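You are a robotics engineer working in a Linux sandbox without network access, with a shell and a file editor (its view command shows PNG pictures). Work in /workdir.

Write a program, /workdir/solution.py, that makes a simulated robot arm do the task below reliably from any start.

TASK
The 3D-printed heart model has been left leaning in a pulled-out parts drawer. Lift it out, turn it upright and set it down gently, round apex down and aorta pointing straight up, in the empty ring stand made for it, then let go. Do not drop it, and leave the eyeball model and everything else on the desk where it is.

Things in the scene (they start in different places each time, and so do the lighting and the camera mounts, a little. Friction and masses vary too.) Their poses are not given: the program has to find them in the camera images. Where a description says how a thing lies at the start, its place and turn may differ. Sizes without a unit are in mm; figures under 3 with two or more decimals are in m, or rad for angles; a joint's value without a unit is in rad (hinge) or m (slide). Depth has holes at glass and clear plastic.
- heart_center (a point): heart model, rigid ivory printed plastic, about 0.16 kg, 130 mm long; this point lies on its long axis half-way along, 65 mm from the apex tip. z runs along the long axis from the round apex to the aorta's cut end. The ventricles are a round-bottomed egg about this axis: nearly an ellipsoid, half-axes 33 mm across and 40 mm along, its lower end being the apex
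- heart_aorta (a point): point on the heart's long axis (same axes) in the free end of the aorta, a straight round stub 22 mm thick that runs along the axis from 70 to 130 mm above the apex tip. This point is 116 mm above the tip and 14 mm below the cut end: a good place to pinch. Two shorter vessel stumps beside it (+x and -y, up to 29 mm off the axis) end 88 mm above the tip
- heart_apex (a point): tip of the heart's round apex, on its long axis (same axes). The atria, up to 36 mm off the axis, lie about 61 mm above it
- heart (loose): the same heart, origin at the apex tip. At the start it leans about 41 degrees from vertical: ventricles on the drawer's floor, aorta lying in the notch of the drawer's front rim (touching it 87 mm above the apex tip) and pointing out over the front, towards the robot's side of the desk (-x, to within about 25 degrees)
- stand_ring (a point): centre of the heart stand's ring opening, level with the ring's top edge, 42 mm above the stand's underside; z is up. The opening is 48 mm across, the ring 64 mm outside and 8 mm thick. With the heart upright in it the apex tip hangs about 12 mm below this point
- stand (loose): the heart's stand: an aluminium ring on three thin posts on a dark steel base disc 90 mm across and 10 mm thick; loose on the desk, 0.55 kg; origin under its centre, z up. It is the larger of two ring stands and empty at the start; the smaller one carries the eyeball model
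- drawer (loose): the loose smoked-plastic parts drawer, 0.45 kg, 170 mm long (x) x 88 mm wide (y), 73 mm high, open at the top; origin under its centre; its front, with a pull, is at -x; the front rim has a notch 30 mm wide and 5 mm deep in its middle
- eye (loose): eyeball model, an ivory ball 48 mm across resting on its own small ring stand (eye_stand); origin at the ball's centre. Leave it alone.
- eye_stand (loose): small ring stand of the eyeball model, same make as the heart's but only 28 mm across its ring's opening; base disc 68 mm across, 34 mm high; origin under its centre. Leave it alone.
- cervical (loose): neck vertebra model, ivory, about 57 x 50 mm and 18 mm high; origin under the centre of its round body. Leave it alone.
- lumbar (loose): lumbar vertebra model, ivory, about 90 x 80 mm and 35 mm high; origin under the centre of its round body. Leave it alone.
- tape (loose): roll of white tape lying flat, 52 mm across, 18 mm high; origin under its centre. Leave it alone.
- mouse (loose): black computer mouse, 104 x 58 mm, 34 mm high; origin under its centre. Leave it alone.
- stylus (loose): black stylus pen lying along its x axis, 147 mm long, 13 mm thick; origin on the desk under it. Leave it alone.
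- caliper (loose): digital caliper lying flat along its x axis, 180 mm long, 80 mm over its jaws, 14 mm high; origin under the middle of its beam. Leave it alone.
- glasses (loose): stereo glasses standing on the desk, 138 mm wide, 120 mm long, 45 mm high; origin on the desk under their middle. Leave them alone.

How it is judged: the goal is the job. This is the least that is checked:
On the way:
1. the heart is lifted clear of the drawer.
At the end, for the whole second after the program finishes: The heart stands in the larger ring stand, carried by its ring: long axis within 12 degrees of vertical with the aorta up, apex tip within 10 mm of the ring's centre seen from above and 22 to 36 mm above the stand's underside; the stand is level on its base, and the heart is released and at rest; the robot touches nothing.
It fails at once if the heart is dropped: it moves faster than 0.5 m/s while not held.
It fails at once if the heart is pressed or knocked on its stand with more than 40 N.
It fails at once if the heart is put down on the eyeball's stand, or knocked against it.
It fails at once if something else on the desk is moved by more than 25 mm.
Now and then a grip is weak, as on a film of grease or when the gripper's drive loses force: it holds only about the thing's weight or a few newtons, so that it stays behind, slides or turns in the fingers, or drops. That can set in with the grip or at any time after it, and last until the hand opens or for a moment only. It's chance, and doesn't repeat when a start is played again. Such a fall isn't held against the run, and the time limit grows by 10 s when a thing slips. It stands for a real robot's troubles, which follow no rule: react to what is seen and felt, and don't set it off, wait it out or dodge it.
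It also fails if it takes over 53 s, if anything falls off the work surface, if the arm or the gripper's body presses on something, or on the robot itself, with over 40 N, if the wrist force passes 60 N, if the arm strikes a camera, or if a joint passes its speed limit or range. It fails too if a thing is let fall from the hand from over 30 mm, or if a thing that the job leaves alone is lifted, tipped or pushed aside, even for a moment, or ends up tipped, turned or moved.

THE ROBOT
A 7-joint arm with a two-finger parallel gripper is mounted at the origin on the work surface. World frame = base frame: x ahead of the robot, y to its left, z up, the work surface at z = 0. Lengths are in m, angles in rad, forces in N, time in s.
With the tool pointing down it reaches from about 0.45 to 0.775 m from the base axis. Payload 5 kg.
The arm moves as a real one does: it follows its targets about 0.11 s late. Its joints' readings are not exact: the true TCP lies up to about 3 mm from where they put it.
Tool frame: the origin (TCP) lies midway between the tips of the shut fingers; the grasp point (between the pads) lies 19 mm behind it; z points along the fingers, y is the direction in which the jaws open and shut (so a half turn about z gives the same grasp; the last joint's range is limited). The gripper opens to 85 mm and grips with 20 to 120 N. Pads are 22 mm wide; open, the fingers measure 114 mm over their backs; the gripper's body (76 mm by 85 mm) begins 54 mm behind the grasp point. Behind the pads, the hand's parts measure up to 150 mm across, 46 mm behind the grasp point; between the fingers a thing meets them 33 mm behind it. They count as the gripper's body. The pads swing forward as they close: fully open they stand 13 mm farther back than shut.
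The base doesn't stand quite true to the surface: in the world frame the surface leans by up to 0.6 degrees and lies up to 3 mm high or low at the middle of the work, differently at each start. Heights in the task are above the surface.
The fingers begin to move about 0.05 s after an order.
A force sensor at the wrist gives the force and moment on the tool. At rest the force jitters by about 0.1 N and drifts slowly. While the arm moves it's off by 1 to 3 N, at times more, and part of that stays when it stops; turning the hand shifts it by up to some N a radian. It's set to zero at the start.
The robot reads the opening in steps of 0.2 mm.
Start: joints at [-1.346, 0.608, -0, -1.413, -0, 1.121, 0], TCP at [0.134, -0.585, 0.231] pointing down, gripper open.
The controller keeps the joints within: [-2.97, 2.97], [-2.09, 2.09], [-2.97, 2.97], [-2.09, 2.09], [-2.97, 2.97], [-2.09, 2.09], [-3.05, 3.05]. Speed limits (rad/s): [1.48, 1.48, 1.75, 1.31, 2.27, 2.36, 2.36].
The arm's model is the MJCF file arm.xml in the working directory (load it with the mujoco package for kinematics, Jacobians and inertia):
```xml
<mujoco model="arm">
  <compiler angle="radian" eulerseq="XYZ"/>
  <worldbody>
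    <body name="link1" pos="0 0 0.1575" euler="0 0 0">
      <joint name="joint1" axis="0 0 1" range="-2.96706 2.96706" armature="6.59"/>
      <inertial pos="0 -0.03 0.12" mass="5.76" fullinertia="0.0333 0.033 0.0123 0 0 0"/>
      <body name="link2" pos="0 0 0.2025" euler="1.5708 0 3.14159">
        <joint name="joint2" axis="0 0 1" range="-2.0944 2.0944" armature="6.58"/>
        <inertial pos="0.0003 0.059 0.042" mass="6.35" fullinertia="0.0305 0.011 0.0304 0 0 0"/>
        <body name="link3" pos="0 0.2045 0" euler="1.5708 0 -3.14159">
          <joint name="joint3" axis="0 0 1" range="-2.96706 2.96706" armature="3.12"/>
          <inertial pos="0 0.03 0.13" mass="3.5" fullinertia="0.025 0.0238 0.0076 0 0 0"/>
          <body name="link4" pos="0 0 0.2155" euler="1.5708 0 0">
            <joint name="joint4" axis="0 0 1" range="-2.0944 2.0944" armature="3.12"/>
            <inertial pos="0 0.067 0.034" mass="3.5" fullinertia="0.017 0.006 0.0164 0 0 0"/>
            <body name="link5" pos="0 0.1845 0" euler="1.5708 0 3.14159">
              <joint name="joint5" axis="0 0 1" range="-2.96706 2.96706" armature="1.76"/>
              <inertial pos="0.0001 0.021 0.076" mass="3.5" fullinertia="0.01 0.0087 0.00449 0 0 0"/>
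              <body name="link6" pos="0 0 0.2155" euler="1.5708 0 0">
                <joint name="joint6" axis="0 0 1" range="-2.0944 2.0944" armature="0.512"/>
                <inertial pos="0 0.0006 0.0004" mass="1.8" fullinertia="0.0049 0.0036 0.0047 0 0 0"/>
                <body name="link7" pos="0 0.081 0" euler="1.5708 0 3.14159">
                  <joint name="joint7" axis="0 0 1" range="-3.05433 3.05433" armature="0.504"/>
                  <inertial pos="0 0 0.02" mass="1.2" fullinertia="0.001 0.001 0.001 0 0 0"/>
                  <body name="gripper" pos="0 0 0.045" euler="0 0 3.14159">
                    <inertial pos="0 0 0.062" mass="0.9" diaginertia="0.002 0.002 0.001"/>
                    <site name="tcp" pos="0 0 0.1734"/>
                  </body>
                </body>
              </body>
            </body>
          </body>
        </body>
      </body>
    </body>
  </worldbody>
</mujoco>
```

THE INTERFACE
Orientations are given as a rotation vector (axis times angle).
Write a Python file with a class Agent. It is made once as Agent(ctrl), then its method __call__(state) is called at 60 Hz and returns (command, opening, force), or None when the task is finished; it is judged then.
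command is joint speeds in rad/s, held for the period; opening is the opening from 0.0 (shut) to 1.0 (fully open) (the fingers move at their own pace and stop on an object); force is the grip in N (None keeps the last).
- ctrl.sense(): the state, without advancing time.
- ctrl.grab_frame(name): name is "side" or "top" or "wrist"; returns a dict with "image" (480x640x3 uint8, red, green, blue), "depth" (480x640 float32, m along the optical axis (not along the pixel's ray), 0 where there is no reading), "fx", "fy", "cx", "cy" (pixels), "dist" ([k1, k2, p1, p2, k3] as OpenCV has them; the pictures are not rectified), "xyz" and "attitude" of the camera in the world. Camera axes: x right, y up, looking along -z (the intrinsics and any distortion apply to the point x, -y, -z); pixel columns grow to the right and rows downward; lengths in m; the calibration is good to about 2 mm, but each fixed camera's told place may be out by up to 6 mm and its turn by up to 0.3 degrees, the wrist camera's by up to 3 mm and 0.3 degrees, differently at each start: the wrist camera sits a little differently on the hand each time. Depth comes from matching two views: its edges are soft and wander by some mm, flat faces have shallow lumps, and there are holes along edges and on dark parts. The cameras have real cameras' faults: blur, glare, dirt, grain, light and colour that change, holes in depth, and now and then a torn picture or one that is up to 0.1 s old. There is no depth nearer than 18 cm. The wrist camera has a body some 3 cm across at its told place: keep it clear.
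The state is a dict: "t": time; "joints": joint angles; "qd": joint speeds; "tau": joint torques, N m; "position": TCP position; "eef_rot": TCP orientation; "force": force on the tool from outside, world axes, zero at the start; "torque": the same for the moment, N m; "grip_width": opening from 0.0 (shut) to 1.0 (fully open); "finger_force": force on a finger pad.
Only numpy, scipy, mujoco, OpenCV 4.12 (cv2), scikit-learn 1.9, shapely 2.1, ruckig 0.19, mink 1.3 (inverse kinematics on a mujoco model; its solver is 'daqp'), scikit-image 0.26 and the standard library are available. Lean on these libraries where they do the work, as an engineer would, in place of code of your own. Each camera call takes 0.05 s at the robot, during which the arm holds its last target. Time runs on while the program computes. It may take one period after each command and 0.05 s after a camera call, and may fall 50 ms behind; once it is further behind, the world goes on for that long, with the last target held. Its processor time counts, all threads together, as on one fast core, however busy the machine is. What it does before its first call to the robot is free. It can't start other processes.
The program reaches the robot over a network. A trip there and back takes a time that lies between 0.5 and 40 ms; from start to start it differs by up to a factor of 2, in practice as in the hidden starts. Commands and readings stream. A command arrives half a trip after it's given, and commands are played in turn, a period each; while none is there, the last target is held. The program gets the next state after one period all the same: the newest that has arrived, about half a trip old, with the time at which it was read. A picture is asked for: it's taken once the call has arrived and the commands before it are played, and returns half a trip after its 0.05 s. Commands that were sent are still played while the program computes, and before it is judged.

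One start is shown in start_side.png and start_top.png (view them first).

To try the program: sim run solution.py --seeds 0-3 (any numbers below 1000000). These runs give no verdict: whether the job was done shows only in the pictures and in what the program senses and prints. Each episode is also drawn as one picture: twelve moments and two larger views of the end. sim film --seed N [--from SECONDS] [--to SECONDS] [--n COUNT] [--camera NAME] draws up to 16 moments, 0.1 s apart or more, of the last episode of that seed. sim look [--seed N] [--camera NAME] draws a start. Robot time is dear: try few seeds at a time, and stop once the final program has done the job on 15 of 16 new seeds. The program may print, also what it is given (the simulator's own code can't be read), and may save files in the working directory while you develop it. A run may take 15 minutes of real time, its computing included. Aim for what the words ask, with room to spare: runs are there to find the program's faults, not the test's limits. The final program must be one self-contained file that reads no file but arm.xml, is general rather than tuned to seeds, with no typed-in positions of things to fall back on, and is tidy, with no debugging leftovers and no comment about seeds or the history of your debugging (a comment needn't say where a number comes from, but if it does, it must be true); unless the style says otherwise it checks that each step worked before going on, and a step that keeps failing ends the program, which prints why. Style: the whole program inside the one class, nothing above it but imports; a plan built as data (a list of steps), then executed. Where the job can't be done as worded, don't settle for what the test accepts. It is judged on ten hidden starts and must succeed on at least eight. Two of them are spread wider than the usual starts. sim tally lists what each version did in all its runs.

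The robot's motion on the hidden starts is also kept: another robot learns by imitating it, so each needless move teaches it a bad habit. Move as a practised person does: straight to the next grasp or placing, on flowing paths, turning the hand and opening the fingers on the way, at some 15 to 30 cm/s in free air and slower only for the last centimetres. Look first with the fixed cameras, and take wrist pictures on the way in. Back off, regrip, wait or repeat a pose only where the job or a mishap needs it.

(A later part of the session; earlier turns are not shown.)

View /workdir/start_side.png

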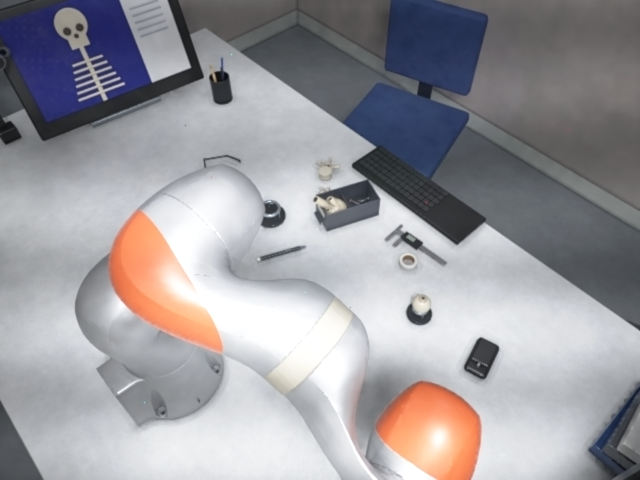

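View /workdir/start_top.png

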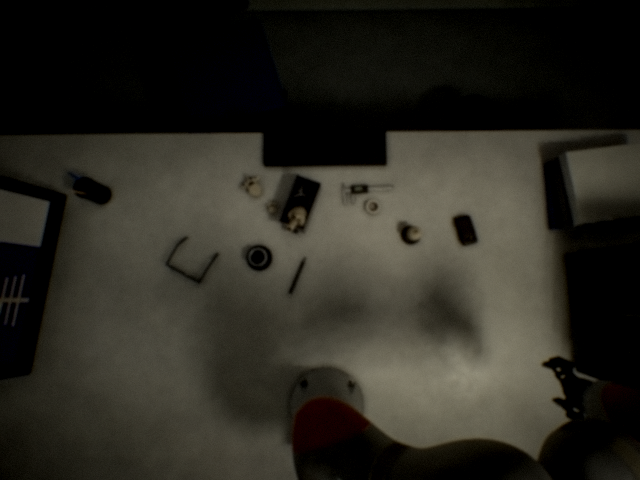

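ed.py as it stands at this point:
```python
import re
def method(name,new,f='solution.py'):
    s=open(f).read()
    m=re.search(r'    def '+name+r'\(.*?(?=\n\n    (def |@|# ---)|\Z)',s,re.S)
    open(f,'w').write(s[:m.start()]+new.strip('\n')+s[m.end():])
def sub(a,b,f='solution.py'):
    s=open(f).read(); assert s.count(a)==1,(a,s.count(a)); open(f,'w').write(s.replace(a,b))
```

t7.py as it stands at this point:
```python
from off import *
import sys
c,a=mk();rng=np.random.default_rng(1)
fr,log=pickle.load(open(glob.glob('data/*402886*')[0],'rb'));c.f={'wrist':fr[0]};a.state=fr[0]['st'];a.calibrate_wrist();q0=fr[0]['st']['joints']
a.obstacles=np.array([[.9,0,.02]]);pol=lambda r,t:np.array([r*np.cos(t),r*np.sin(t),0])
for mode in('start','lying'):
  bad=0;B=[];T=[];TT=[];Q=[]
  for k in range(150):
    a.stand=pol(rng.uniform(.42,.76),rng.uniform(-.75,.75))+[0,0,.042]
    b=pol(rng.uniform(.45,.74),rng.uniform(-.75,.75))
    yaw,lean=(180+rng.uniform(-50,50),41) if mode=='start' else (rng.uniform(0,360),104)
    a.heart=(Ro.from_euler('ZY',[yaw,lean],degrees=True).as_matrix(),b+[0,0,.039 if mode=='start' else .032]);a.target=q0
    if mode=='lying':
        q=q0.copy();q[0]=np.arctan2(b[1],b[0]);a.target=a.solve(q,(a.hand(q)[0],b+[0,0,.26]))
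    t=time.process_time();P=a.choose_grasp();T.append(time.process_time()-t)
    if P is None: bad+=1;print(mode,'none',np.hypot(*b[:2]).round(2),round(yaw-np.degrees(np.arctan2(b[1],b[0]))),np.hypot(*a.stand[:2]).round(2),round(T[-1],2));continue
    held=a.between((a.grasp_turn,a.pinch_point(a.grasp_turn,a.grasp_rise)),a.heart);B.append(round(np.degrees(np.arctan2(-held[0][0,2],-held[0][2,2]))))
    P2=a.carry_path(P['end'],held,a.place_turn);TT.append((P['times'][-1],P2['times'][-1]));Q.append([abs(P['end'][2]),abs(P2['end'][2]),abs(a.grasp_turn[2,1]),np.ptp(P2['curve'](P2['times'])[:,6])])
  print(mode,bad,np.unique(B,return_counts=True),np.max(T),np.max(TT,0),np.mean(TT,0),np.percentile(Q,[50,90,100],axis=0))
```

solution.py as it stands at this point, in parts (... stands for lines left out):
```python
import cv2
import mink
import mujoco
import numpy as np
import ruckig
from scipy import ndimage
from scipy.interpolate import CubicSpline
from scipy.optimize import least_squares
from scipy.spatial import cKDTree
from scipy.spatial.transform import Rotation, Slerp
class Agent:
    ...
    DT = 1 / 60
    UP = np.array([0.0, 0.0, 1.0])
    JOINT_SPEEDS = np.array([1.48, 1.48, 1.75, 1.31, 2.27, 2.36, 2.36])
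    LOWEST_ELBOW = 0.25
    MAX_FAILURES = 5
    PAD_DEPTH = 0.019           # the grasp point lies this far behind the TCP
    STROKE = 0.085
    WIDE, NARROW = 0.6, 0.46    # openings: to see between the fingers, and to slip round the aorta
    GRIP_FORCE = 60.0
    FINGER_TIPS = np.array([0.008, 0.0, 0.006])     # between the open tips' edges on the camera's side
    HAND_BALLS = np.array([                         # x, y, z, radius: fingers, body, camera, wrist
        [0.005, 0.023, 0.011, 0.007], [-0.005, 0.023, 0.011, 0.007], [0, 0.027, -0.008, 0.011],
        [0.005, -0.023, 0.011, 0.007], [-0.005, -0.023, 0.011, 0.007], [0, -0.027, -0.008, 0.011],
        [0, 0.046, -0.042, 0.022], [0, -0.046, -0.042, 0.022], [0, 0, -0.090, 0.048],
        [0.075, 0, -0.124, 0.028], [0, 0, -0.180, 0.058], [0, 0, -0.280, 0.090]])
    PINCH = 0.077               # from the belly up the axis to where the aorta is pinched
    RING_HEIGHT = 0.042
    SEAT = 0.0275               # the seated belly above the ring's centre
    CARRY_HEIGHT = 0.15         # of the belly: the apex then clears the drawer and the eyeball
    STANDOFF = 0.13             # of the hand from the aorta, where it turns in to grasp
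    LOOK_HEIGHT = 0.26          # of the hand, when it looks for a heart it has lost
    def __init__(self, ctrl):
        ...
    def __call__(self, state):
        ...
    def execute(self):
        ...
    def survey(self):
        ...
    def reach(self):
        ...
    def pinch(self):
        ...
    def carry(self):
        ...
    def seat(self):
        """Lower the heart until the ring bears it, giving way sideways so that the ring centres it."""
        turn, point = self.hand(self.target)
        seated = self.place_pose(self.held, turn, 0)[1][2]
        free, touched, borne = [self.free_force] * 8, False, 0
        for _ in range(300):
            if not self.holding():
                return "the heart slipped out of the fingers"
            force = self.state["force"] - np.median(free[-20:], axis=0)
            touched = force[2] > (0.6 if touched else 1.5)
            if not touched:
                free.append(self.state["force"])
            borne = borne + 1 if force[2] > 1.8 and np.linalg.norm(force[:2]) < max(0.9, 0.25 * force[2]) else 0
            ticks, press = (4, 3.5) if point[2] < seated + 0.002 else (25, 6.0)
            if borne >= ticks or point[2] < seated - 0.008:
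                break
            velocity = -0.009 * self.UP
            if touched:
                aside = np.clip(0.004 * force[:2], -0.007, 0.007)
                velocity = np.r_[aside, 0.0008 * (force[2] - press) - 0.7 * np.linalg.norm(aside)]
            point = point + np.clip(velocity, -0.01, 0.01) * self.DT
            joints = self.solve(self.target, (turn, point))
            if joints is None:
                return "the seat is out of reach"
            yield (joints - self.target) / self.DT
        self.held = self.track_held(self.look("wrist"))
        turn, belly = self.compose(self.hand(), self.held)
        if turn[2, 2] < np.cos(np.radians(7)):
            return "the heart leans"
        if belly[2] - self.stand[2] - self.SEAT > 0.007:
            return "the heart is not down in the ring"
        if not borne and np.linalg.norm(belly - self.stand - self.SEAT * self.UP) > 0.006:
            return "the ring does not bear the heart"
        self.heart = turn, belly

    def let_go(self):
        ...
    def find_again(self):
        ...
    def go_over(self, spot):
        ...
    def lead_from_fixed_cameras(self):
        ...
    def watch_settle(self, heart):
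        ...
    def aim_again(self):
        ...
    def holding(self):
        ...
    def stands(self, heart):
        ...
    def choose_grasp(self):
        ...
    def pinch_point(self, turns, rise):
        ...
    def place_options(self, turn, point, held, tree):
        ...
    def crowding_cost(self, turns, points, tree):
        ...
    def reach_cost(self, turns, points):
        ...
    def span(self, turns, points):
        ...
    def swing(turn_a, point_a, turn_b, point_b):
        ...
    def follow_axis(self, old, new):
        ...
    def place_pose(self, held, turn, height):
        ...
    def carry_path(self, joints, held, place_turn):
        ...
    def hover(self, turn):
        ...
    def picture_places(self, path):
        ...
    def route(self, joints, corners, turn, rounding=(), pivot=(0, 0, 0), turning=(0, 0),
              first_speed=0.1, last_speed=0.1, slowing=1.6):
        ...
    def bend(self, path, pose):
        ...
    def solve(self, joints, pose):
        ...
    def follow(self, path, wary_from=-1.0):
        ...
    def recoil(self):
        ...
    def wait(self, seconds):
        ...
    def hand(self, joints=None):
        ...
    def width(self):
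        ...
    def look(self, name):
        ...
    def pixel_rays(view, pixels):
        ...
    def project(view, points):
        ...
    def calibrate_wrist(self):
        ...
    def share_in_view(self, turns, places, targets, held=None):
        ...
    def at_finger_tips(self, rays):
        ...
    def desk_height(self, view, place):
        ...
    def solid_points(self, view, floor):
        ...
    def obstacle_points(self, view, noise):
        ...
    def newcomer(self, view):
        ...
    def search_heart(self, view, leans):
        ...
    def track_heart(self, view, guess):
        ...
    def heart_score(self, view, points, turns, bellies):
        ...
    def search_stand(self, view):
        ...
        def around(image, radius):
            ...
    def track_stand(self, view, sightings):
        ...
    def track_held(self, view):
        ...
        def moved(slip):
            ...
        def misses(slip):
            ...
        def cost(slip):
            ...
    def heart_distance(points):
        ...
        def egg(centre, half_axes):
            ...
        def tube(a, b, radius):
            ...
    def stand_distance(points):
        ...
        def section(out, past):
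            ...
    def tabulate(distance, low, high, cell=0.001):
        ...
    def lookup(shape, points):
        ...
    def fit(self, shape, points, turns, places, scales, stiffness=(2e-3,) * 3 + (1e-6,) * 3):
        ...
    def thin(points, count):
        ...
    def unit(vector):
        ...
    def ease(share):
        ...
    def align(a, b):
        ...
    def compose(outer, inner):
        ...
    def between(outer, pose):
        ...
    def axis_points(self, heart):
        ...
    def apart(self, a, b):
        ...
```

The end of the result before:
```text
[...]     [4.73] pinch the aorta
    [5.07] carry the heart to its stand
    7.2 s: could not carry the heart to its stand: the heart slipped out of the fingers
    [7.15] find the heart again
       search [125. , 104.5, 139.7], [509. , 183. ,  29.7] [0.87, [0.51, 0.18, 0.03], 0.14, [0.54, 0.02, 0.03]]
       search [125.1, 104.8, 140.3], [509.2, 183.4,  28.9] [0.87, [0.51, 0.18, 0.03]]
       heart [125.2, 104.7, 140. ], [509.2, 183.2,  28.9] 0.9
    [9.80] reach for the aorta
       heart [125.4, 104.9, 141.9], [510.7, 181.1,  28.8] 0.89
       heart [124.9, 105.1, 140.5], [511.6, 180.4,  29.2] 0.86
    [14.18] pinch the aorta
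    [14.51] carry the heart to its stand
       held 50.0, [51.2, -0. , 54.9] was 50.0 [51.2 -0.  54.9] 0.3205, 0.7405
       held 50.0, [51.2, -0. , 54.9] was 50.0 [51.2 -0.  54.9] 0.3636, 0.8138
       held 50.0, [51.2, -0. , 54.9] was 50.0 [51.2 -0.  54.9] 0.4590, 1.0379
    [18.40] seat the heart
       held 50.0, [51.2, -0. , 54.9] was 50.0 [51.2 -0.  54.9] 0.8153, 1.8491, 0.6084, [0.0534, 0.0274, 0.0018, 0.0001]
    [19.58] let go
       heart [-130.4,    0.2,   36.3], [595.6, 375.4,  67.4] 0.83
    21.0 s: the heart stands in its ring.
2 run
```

```bash
cd /workdir; cat > e13.py <<'E'
from ed import *
import re
sub('''            return "the ring does not bear the heart"
''','''            return "the ring does not bear the heart"
        self.stand = belly - self.SEAT * self.UP
''')
s=open('solution.py').read();s=re.sub(r'.*self\.note.*\n','',s);open('solution.py','w').write(s)
E
python e13.py; sed -i 's/uniform(.42,.76),rng.uniform(-.75,.75)/uniform(.38,.79),rng.uniform(-.95,.95)/; s/uniform(.45,.74),rng.uniform(-.75,.75)/uniform(.41,.80),rng.uniform(-.95,.95)/; s/(.start.,.lying.)/("start",)/' t7.py; OMP_NUM_THREADS=1 python t7.py; cat solution.py; awk 'length>125' solution.py | wc -l
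```

```text
start 0 (array([10, 20, 30, 40, 50, 60]), array([ 3, 75, 21, 24, 22,  5])) 0.04699025199999962 [6.7229 6.8712] [4.1127 3.5471] [[0.2253 0.2103 0.     0.455 ]
 [0.4108 0.3457 0.     0.985 ]
 [0.5434 0.4115 0.1698 1.3458]]
import cv2
import mink
import mujoco
import numpy as np
import ruckig
from scipy import ndimage
from scipy.interpolate import CubicSpline
from scipy.optimize import least_squares
from scipy.spatial import cKDTree
from scipy.spatial.transform import Rotation, Slerp


class Agent:
    """Lifts the heart model out of its drawer and stands it upright in its ring stand.

    A pose is a pair (rotation matrix, position). The hand's pose is that of its grasp point, the
    heart's that of its ventricles' centre (the belly), the stand's that of its ring's centre.
    Steps are generators: they yield joint speeds, and return None or the reason they failed.
    """

    DT = 1 / 60
    UP = np.array([0.0, 0.0, 1.0])
    JOINT_SPEEDS = np.array([1.48, 1.48, 1.75, 1.31, 2.27, 2.36, 2.36])
    LOWEST_ELBOW = 0.25
    MAX_FAILURES = 5

    PAD_DEPTH = 0.019           # the grasp point lies this far behind the TCP
    STROKE = 0.085
    WIDE, NARROW = 0.6, 0.46    # openings: to see between the fingers, and to slip round the aorta
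    GRIP_FORCE = 60.0
    FINGER_TIPS = np.array([0.008, 0.0, 0.006])     # between the open tips' edges on the camera's side
    HAND_BALLS = np.array([                         # x, y, z, radius: fingers, body, camera, wrist
        [0.005, 0.023, 0.011, 0.007], [-0.005, 0.023, 0.011, 0.007], [0, 0.027, -0.008, 0.011],
        [0.005, -0.023, 0.011, 0.007], [-0.005, -0.023, 0.011, 0.007], [0, -0.027, -0.008, 0.011],
        [0, 0.046, -0.042, 0.022], [0, -0.046, -0.042, 0.022], [0, 0, -0.090, 0.048],
        [0.075, 0, -0.124, 0.028], [0, 0, -0.180, 0.058], [0, 0, -0.280, 0.090]])

    PINCH = 0.077               # from the belly up the axis to where the aorta is pinched
    RING_HEIGHT = 0.042
    SEAT = 0.0275               # the seated belly above the ring's centre
    CARRY_HEIGHT = 0.15         # of the belly: the apex then clears the drawer and the eyeball
    STANDOFF = 0.13             # of the hand from the aorta, where it turns in to grasp
    LOOK_HEIGHT = 0.26          # of the hand, when it looks for a heart it has lost

    def __init__(self, ctrl):
        self.model = mujoco.MjModel.from_xml_path("arm.xml")
        self.arm = mink.Configuration(self.model)
        self.tool_task = mink.FrameTask("tcp", "site", position_cost=1.0, orientation_cost=0.4, lm_damping=0.05)
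        self.elbow_task = mink.PostureTask(self.model, cost=[0, 0, 0.004, 0, 0, 0, 0], gain=0.2)
        self.elbow_task.set_target(np.zeros(7))
        self.joint_limits = [mink.ConfigurationLimit(self.model, min_distance_from_limits=0.03)]
        self.heart_shape = self.tabulate(self.heart_distance, [-0.06, -0.06, -0.06], [0.06, 0.06, 0.11])
        self.stand_shape = self.tabulate(self.stand_distance, [-0.06, -0.06, -0.05], [0.06, 0.06, 0.02])

        self.ctrl = ctrl
        self.state = self.target = None
        self.opening = 1.0
        self.rays = {}
        self.camera_shift = np.zeros(3)
        self.mount = None           # the wrist camera's pose in the hand
        self.heart = self.stand = self.obstacles = None
        self.desk = 0.0             # the desk's height beside the heart
        self.finished = False
        self.held = None            # the heart's pose in the hand
        self.grasp_turn = None      # the hand's rotation at the grasp
        self.grasp_rise = 0.0       # of the grasp point above the aorta's axis
        self.failed_grasps = []
        self.free_force = None      # the wrist force with the heart hanging free above the ring
        self.place_turn = None      # the hand's rotation at the stand

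        pick = [("reach for the aorta", self.reach), ("pinch the aorta", self.pinch)]
        place = [("carry the heart to its stand", self.carry), ("seat the heart", self.seat), ("let go", self.let_go)]
        self.plan = [("survey the desk", self.survey)] + pick + place
        self.plan_if_loose = [("find the heart again", self.find_again)] + pick + place
        self.plan_if_held = [("aim at the stand again", self.aim_again)] + place
        self.running = self.execute()

    def __call__(self, state):
        self.state = state
        if self.target is None:
            self.target = np.array(state["joints"], float)
        speeds = next(self.running, None)
        if speeds is None:
            return None
        speeds = speeds / max(1.0, np.max(np.abs(speeds) / (0.85 * self.JOINT_SPEEDS)))
        self.target = self.target + speeds * self.DT
        return speeds, self.opening, self.GRIP_FORCE

    def execute(self):
        """Run the plan; after a failed step go on with the plan that fits how things now stand."""
        steps, failures = list(self.plan), {}
        while not self.finished:
            name, step = steps.pop(0)
            trouble = yield from step()
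            if trouble is None:
                continue
            failures[name] = failures.get(name, 0) + 1
            print(f"{self.state['t']:.1f} s: could not {name}: {trouble}")
            if failures[name] >= self.MAX_FAILURES:
                print(f"Giving up: could not {name} in {failures[name]} tries.")
                return
            steps = list(self.plan if self.stand is None else self.plan_if_held if self.holding() else self.plan_if_loose)
        print(f"{self.state['t']:.1f} s: the heart stands in its ring.")

    # ------------------------------------------------------------------ steps

    def survey(self):
        """Find the heart, the stand and all else on the desk with the fixed cameras."""
        yield from self.wait(self.DT)
        self.calibrate_wrist()
        top = self.look("top")
        stand = self.search_stand(top)
        heart = self.search_heart(top, leans=[41]) or self.search_heart(self.look("side"), leans=[41])
        if heart is None or stand is None:
            return f"the fixed cameras do not show the {'heart' if heart is None else 'empty stand'}"
        self.heart, self.stand = heart, stand
        self.obstacles = self.obstacle_points(top, 0.014)

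    def reach(self):
        """Bring the open fingers round the aorta, aiming with wrist pictures on the way in until two agree."""
        path = self.choose_grasp()
        if path is None:
            return "no grasp within reach"
        self.opening = self.WIDE
        planned_heart, planned_turn = self.heart, self.grasp_turn
        due, sightings, confirmed = 0.19, [], False
        for speeds in self.follow(path, wary_from=0.06):
            yield speeds
            if confirmed or path["stop"] or path["to_go"] > due:
                continue
            if path["to_go"] > 0.10 and self.share_in_view(*self.hand(), self.axis_points(self.heart)) < 1:
                continue
            due = min(0.125, path["to_go"] - 0.02)
            view = self.look("wrist")
            heart = self.track_heart(view, self.heart)
            if heart is not None:
                self.desk = self.desk_height(view, heart[1])
                confirmed = any(self.apart(heart, seen) < 0.003 for seen in sightings)
                self.opening = self.NARROW if confirmed else self.WIDE
                sightings.append(heart)
                self.heart, self.grasp_turn = heart, self.follow_axis(planned_heart, heart) @ planned_turn
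                if not self.bend(path, (self.grasp_turn, self.pinch_point(self.grasp_turn, self.grasp_rise))):
                    path["stop"] = "the aorta is out of reach"
            if not confirmed and due < 0.045:
                path["stop"] = "the wrist pictures do not agree on the heart"
        if path["stop"] and confirmed:
            self.failed_grasps.append(self.grasp_turn)
        return path["stop"]

    def pinch(self):
        """Close on the aorta; if the fingers do not press as ordered, ease them and close again."""
        yield from self.wait(0.05)
        rest = self.state["force"][2]
        for _ in range(3):
            self.opening, widths = 0.0, []
            while len(widths) < 90 and (len(widths) < 13 or np.ptp(widths[-5:]) > 0.0003):
                widths.append(self.width())
                # The pads swing forward as they close: give way if they press on something below.
                turn, point = self.hand(self.target)
                rise = np.clip(0.002 * (self.state["force"][2] - rest - 6), 0, 0.02) * self.DT
                joints = self.solve(self.target, (turn, point + rise * self.UP)) if rise else None
                yield np.zeros(7) if joints is None else (joints - self.target) / self.DT
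            if not 0.016 < self.width() < 0.027:
                return f"the fingers stopped {self.width() * 1000:.0f} mm apart"
            if self.state["finger_force"] > 0.5 * self.GRIP_FORCE:
                turn, belly = self.between(self.hand(), self.heart)
                turn = self.align(turn[:, 2], turn[:, 2] * [1, 0, 1]) @ turn
                self.held = turn, belly * [1, 0, 1]
                return None
            print(f"{self.state['t']:.1f} s: the grip is weak ({self.state['finger_force']:.0f} N)")
            self.opening = self.NARROW
            yield from self.wait(0.25)
        return "the grip stays weak"

    def carry(self):
        """Lift the heart straight out, turn it upright on the way and lower it over the ring,
        watching both the ring and how the heart sits in the fingers."""
        path = self.carry_path(self.target, self.held, self.place_turn)
        if path is None:
            return "no path to the stand"
        pictures = self.picture_places(path)
        planned_axis, sightings, forces = self.held[0][:, 2], [], [self.state["force"]]
        for speeds in self.follow(path, wary_from=0.05):
            yield speeds
            if path["to_go"] > 0.012:
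                forces.append(self.state["force"])
            if not self.holding():
                path["stop"] = "the heart slipped out of the fingers"
            if path["stop"] or not pictures or path["to_go"] > pictures[0]:
                continue
            pictures.pop(0)
            view = self.look("wrist")
            self.track_stand(view, sightings)
            self.held = self.track_held(view)
            if self.held[0][:, 2] @ planned_axis < np.cos(np.radians(10)):
                path["stop"] = "the heart turned in the fingers"
            elif not self.bend(path, self.place_pose(self.held, self.place_turn, self.hover(self.place_turn))):
                path["stop"] = "the stand is out of reach"
        self.free_force = np.median(forces[-15:], axis=0)
        met_ring_early = path["touched"] and path["to_go"] < 0.02 and self.holding()
        return None if met_ring_early else path["stop"]

    def seat(self):
        """Lower the heart until the ring bears it, giving way sideways so that the ring centres it."""
        turn, point = self.hand(self.target)
        seated = self.place_pose(self.held, turn, 0)[1][2]
        free, touched, borne = [self.free_force] * 8, False, 0
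        for _ in range(300):
            if not self.holding():
                return "the heart slipped out of the fingers"
            force = self.state["force"] - np.median(free[-20:], axis=0)
            touched = force[2] > (0.6 if touched else 1.5)
            if not touched:
                free.append(self.state["force"])
            borne = borne + 1 if force[2] > 1.8 and np.linalg.norm(force[:2]) < max(0.9, 0.25 * force[2]) else 0
            ticks, press = (4, 3.5) if point[2] < seated + 0.002 else (25, 6.0)
            if borne >= ticks or point[2] < seated - 0.008:
                break
            velocity = -0.009 * self.UP
            if touched:
                aside = np.clip(0.004 * force[:2], -0.007, 0.007)
                velocity = np.r_[aside, 0.0008 * (force[2] - press) - 0.7 * np.linalg.norm(aside)]
            point = point + np.clip(velocity, -0.01, 0.01) * self.DT
            joints = self.solve(self.target, (turn, point))
            if joints is None:
                return "the seat is out of reach"
            yield (joints - self.target) / self.DT
        self.held = self.track_held(self.look("wrist"))
        turn, belly = self.compose(self.hand(), self.held)
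        if turn[2, 2] < np.cos(np.radians(7)):
            return "the heart leans"
        if belly[2] - self.stand[2] - self.SEAT > 0.007:
            return "the heart is not down in the ring"
        if not borne and np.linalg.norm(belly - self.stand - self.SEAT * self.UP) > 0.006:
            return "the ring does not bear the heart"
        self.stand = belly - self.SEAT * self.UP
        self.heart = turn, belly

    def let_go(self):
        """Open, draw back and see that the heart stands as it should."""
        self.opening, self.held = self.WIDE, None
        yield from self.wait(0.2)
        turn, point = self.hand(self.target)
        facings = (self.align(turn[:, 2], turn[:, 2] - steeper * self.UP) @ turn for steeper in (0, 0.5, 1.5))
        paths = (self.route(self.target, [point + 0.09 * self.unit(0.2 * self.UP - facing[:, 2])], facing,
                            turning=(0.03, 0), first_speed=0.08, last_speed=0.2) for facing in facings)
        path = next((path for path in paths if path is not None), None)
        if path is None:
            return "no way back from the stand"
        yield from self.follow(path)
        for _ in range(3):
            yield from self.wait(0.1)
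            heart = self.track_heart(self.look("wrist"), self.heart)
            self.finished = heart is not None and self.stands(heart)
            if self.finished:
                return None
        return "the heart is not seen upright in the ring"

    def find_again(self):
        """After a mishap, look down on where the heart last was and find it at rest. If it is not
        in plain view there, go to where a camera shows something new."""
        spot = self.heart[1] if self.held is None else self.compose(self.hand(), self.held)[1]
        self.opening, self.held = self.WIDE, None
        yield from self.wait(0.15)
        for _ in range(3):
            yield from self.go_over(spot)
            view = self.look("wrist")
            heart = self.search_heart(view, leans=[5, 41, 70, 102])
            if heart is not None and self.share_in_view(*self.hand(), self.axis_points(heart)) == 1:
                return (yield from self.watch_settle(heart))
            lead = self.newcomer(view) if heart is None else heart[1] + 0.03 * heart[0][:, 2]
            if lead is None:
                lead = self.lead_from_fixed_cameras()
            if lead is None:
                yield from self.go_over(Rotation.from_euler("z", -0.8).apply(spot))
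                lead = self.lead_from_fixed_cameras()
            if lead is None:
                return "no camera shows the heart"
            spot = lead
< truncated lines 283-678 >
... the survey found nothing, or None."""
        points = self.solid_points(view, 0.035)
        points = points[cKDTree(self.obstacles).query(points, distance_upper_bound=0.02)[0] > 0.02]
        if not len(points):
            return None
        lump = max(cKDTree(points).query_ball_point(self.thin(points, 200), 0.03), key=len)
        return points[lump].mean(0) if len(lump) > 35 else None

    def search_heart(self, view, leans):
        """Try the heart's shape, leaning every way, on each tall and bulky thing; the best pose or None."""
        points, raised = view["points"], view["raised"]
        if not raised.any():
            return None
        pixel = np.median(view["range"][raised]) * view["stride"] / view["fx"]
        tall = cv2.morphologyEx(np.uint8(raised & (points[..., 2] > 0.045)), cv2.MORPH_CLOSE, np.ones((3, 3)))
        gaps = ndimage.binary_fill_holes(tall) & (view["range"] == 0)
        room = cv2.distanceTransform(tall | gaps, cv2.DIST_L2, 3) * pixel
        room = cv2.GaussianBlur(room, (0, 0), 0.004 / pixel) * raised
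        angles = [(yaw, lean, roll) for lean in leans for yaw in range(0, 360, 30) for roll in (0, 90, 180, 270)]
        starts = Rotation.from_euler("ZYZ", angles, degrees=True).as_matrix()
        cloud, found = points[raised], []
        for _ in range(4):
            peak = np.unravel_index(np.argmax(room), room.shape)
            if room[peak] < 0.011:
                break
            top = points[peak]
            room[np.linalg.norm(points - top, axis=2) < 0.035] = 0
            near = cloud[np.linalg.norm(cloud - top, axis=1) < 0.10]
            bellies = top + 0.03 * self.unit(top - view["place"]) - 0.01 * starts[:, :, 2]
            turns, bellies = self.fit(self.heart_shape, self.thin(near, 180), starts, bellies, [0.012, 0.01, 0.008, 0.006, 0.005, 0.005, 0.004])
            best = np.argsort(-self.heart_score(view, near, turns, bellies))[:8]
            turns, bellies = self.fit(self.heart_shape, self.thin(near, 700), turns[best], bellies[best], [0.004] * 6)
            found += zip(self.heart_score(view, near, turns, bellies), turns, bellies)
        score, turn, belly = max(found, key=lambda entry: entry[0], default=(0, None, None))
        return (turn, belly) if score > 0.38 else None

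    def track_heart(self, view, guess):
        """The heart's pose near a guess, whose roll about the long axis may be wrong; or None."""
        near = view["points"][view["raised"]]
        near = near[self.lookup(self.heart_shape, (near - guess[1]) @ guess[0])[0] < 0.03]
        if len(near) < 100:
            return None
        rolls = guess[0] @ Rotation.from_euler("z", np.arange(0, 360, 60)[:, None], degrees=True).as_matrix()
        shifts = 0.013 * np.vstack([np.zeros(3), np.eye(3), -np.eye(3)])
        turns, bellies = np.repeat(rolls, len(shifts), axis=0), np.tile(guess[1] + shifts, (len(rolls), 1))
        for count, scales, keep in ((170, [0.01, 0.008, 0.006, 0.004, 0.003], 6), (400, [0.004, 0.003, 0.003, 0.002], 1), (1500, [0.002] * 4, 1)):
            turns, bellies = self.fit(self.heart_shape, self.thin(near, count), turns, bellies, scales)
            scores = self.heart_score(view, near, turns, bellies)
            best = np.argsort(-scores)[:keep]
            turns, bellies = turns[best], bellies[best]
        return (turns[0], bellies[0]) if scores[0] > 0.35 else None

    def heart_score(self, view, points, turns, bellies):
        """For each pose, the share of a heart's outline (0.0045 m2) filled by points on its surface,
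        less penalties for points that just miss it and for the parts of its axis seen through."""
        sample = self.thin(points, 400)
        depth = np.median(self.project(view, sample)[2])
        area = len(points) * (depth * view["stride"] / view["fx"]) ** 2
        distance = self.lookup(self.heart_shape, (sample - bellies[:, None]) @ turns)[0]
        tolerance = 0.0015 + 0.004 * depth
        worth = 1.6 * np.exp(-(distance / tolerance) ** 2) - 0.6 * np.exp(-(distance / (tolerance + 0.008)) ** 2)
        axis = bellies[:, None] + turns[:, None, :, 2] * np.linspace(-0.03, 0.085, 12)[:, None]
        row, column, depth = self.project(view, axis)
        seen = ndimage.map_coordinates(view["range"], [row, column], order=0)
        return worth.mean(1) * area / 0.0045 - 2.0 * (seen > depth + 0.012).mean(1)

    def search_stand(self, view):
        """The centre of a light, raised ring of the right size over a dark disc, or None."""
        cell = 0.003
        x, y = np.mgrid[0.25:0.88:cell, -0.6:0.6:cell]
        row, column, _ = self.project(view, np.stack([x, y, np.full_like(x, self.RING_HEIGHT)], -1))
        light = cv2.remap(view["image"].mean(2, dtype=np.float32), np.float32(column), np.float32(row), cv2.INTER_LINEAR)
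        smooth = cv2.blur(light, (5, 5))
        black, white = (cv2.blur(extreme(smooth, 35), (11, 11)) for extreme in (ndimage.minimum_filter, ndimage.maximum_filter))
        light = np.maximum(light - black, 0) / np.maximum(white - black, 0.15 * white + 1) + 0.08
        points = view["points"][view["valid"]]
        bins = [np.append(x[:, 0], x[-1, 0] + cell) - cell / 2, np.append(y[0], y[0, -1] + cell) - cell / 2]
        total, count = (ndimage.gaussian_filter(np.histogram2d(*points[:, :2].T, bins, weights=weights)[0], 0.8)
                        for weights in (points[:, 2], None))
        height = (total + 0.02 * 0.012) / (count + 0.02)
        centres = np.argwhere((cv2.blur(light, (9, 9)) < 0.6) & (white > 1.12 * black))
        if not len(centres):
            return None
        angles = np.linspace(0, 2 * np.pi, 16, endpoint=False)

        def around(image, radius):
            places = centres.T[:, :, None] + radius / cell * np.array([np.cos(angles), np.sin(angles)])[:, None]
            return ndimage.map_coordinates(image, places, order=1, mode="nearest")

        ring = around(height, 0.028)
        cues = [np.clip(np.log(around(light, 0.028) / around(light, 0.016)), -0.6, 0.6) / 0.6,
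                np.clip(np.minimum(ring, 0.08 - ring) - np.maximum(around(height, 0.010), around(height, 0.052)), -0.015, 0.015) / 0.015,
                np.clip(around(light, 0.058) - around(light, 0.038), -0.3, 0.3) / 0.3]
        score = sum(np.sort(cue, axis=1)[:, 1:11].mean(1) for cue in cues)
        best = tuple(centres[np.argmax(score)])
        return np.array([x[best], y[best], self.RING_HEIGHT]) if score.max() > 1.55 else None

    def track_stand(self, view, sightings):
        """Add a sighting of the ring, if enough of it shows, and take the mean of those that agree best."""
        if not sightings:
            self.stand = np.r_[self.stand[:2], self.desk_height(view, self.stand) + self.RING_HEIGHT]
        points = view["points"][view["valid"]]
        near = np.linalg.norm(points[:, :2] - self.stand[:2], axis=1) < 0.06
        points = points[near & (points[:, 2] > self.stand[2] - 0.036) & (points[:, 2] < self.stand[2] + 0.012)]
        ring = points[points[:, 2] > self.stand[2] - 0.014]
        if len(ring) < 100:
            return
        points = np.vstack([self.thin(ring, 600), self.thin(points, 300)])
        centre = self.fit(self.stand_shape, points, np.eye(3)[None], self.stand[None],
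                          [0.015, 0.01, 0.006, 0.004, 0.003, 0.002, 0.002, 0.002], stiffness=[1e-3] * 3 + [1e6] * 3)[1][0]
        on_ring = ring[self.lookup(self.stand_shape, ring - centre)[0] < 0.002] - centre
        sectors = np.sum(np.histogram(np.arctan2(on_ring[:, 1], on_ring[:, 0]), 12, (-np.pi, np.pi))[0] > 15)
        if sectors < 4 or len(on_ring) < 0.6 * len(ring):
            return
        sightings.append(np.r_[centre, sectors])
        centres, weights = np.array(sightings)[:, :3], np.array(sightings)[:, 3]
        agree = np.linalg.norm(centres[:, None] - centres, axis=2) < 0.004
        group = agree[np.argmax(agree.sum(1) + 0.01 * np.arange(len(centres)))]
        self.stand = np.average(centres[group], axis=0, weights=weights[group] ** 2)

    def track_held(self, view):
        """The heart's pose in the hand. It is too near for depth, so its shape is fitted to the outline
        it leaves in the depth picture; the last pose is kept unless the outline clearly tells otherwise."""
        near = (view["range"] == 0) | ((view["range"] < 0.215) & (view["points"][..., 2] > self.stand[2] + 0.008))
        near = cv2.medianBlur(np.uint8(near), 5)
        outlines = cv2.findContours(near, cv2.RETR_LIST, cv2.CHAIN_APPROX_NONE)[0]
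        outlines = [outline[:, 0] for outline in outlines if len(outline) > 100]
        if not outlines:
            return self.held
        column, row = np.vstack(outlines).T
        eye_turn, eye = self.mount
        rays = view["rays"][row, column] @ eye_turn.T
        # Seen in the plane of the finger tips, the heart shows beyond them and the aorta's end between them.
        x, y = self.at_finger_tips(rays)
        inside = (row > 1) & (row < near.shape[0] - 2) & (np.abs(y) < 0.045)
        rays = np.vstack([self.thin(rays[inside & (x > 0.016)], 70),
                          self.thin(rays[inside & (x <= 0.016) & (x > -0.04) & (np.abs(y) < 0.008)], 14)])
        if len(rays) < 40:
            return self.held
        points = eye + rays[:, None] * np.linspace(0.11, 0.25, 48)[:, None]

        def moved(slip):
            """The pose after a turn about the jaws' axis, a roll, and slides along and across the aorta."""
            turn = Rotation.from_euler("y", slip[0]).as_matrix()
            axis = turn @ self.held[0][:, 2]
            return turn @ self.held[0] @ Rotation.from_euler("z", slip[1]).as_matrix(), \
                turn @ self.held[1] + slip[2] * axis + slip[3] * np.cross([0, 1, 0], axis)

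        def misses(slip):
            turn, belly = moved(slip)
            return np.r_[self.lookup(self.heart_shape, (points - belly) @ turn)[0].min(1) / 0.0015, slip / spread]

        def cost(slip):
            return np.mean(np.log1p(misses(slip) ** 2))

        spread = np.array([0.5, 0.1, 0.015, 0.003])
        still = cost(np.zeros(4))
        if still < 0.6:
            return self.held
        starts = [np.array([turn, 0, slide, 0]) for turn in np.arange(-0.9, 0.91, 0.12) for slide in (-0.016, -0.008, 0, 0.008)]
        fits = [least_squares(misses, start, loss="cauchy", x_scale=spread, max_nfev=10).x for start in sorted(starts, key=cost)[:2]]
        slip = min(fits, key=cost)
        return moved(slip) if cost(slip) < min(0.55, 0.7 * still) else self.held

    # ------------------------------------------------------------------ shapes

    @staticmethod
    def heart_distance(points):
        """Signed distance to the heart: ventricles, atria, aorta and vessel stumps (mm, from the apex)."""
        p = points * 1000 + [0, 0, 40]

        def egg(centre, half_axes):
            q = (p - centre) / half_axes
            size = np.linalg.norm(q, axis=-1)
            return size * (size - 1) / (np.linalg.norm(q / half_axes, axis=-1) + 1e-9)

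        def tube(a, b, radius):
            length = np.linalg.norm(np.subtract(b, a))
            axis = np.subtract(b, a) / length
            along = (p - a) @ axis
            out = np.linalg.norm(p - a - along[..., None] * axis, axis=-1) - radius
            past = np.abs(along - length / 2) - length / 2
            return np.minimum(np.maximum(out, past), 0) + np.hypot(np.maximum(out, 0), np.maximum(past, 0))

        return np.minimum.reduce([
            egg([0, 0, 40], np.array([33, 33, 40])), egg([6, 19, 61], 14.3), egg([0.5, -20.5, 62], 15.4),
            tube([0, 0, 60], [0, 0, 130], 11), tube([17.5, -8, 56], [21, 6, 87.5], 9), tube([2.5, -21.5, 60], [2, -20.5, 83.5], 6.7)]) / 1000

    @staticmethod
    def stand_distance(points):
        """Signed distance to the stand's ring and base disc."""
        radius, z = np.hypot(points[..., 0], points[..., 1]), points[..., 2]

        def section(out, past):
            return np.minimum(np.maximum(out, past), 0) + np.hypot(np.maximum(out, 0), np.maximum(past, 0))

        return np.minimum(section(np.abs(radius - 0.028) - 0.004, np.abs(z + 0.004) - 0.004), section(radius - 0.045, z + 0.032))

    @staticmethod
    def tabulate(distance, low, high, cell=0.001):
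        """A signed distance and its gradient on a grid."""
        axes = [np.arange(a, b, cell) for a, b in zip(low, high)]
        values = distance(np.stack(np.meshgrid(*axes, indexing="ij"), -1))
        return np.stack([values, *np.gradient(values, cell)], -1).astype(np.float32), np.array(low), cell

    @staticmethod
    def lookup(shape, points):
        table, low, cell = shape
        index = np.clip(np.rint((points - low) / cell).astype(int), 0, np.array(table.shape[:3]) - 1)
        entry = table[index[..., 0], index[..., 1], index[..., 2]]
        return entry[..., 0] + np.einsum("...i,...i", entry[..., 1:], points - low - index * cell), entry[..., 1:]

    def fit(self, shape, points, turns, places, scales, stiffness=(2e-3,) * 3 + (1e-6,) * 3):
        """Robust Gauss-Newton fit of a shape to points, from many starting poses at once."""
        for scale in scales:
            local = (points - places[:, None]) @ turns
            distance, normal = self.lookup(shape, local)
            weight = 1 / (1 + (distance / scale) ** 2) ** 2 / len(points)
            jacobian = np.concatenate([normal, np.cross(local, normal)], -1)
            weighted = (jacobian * weight[..., None]).transpose(0, 2, 1)
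            step = np.linalg.solve(weighted @ jacobian + np.diag(stiffness), weighted @ distance[..., None])
            places = places + (turns @ step[:, :3])[..., 0]
            turns = turns @ Rotation.from_rotvec(step[:, 3:, 0]).as_matrix()
        return turns, places

    # ------------------------------------------------------------------ geometry

    @staticmethod
    def thin(points, count):
        return points[np.linspace(0, len(points) - 1, min(count, len(points))).astype(int)]

    @staticmethod
    def unit(vector):
        return vector / np.linalg.norm(vector)

    @staticmethod
    def ease(share):
        share = np.clip(share, 0, 1)
        return share * share * (3 - 2 * share)

    @staticmethod
    def align(a, b):
        """The least rotation that turns direction a into b."""
        return Rotation.align_vectors([b], [a])[0].as_matrix()

    @staticmethod
    def compose(outer, inner):
        return outer[0] @ inner[0], outer[1] + outer[0] @ inner[1]

    @staticmethod
    def between(outer, pose):
        """A pose as seen from another."""
        return outer[0].T @ pose[0], outer[0].T @ (pose[1] - outer[1])

    def axis_points(self, heart):
        return heart[1] + np.outer([-0.01, 0.03, self.PINCH], heart[0][:, 2])

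    def apart(self, a, b):
        """How far two poses of the heart differ at its belly or its aorta."""
        return max(np.linalg.norm(a[1] - b[1] + along * (a[0][:, 2] - b[0][:, 2])) for along in (0, self.PINCH))
16
```

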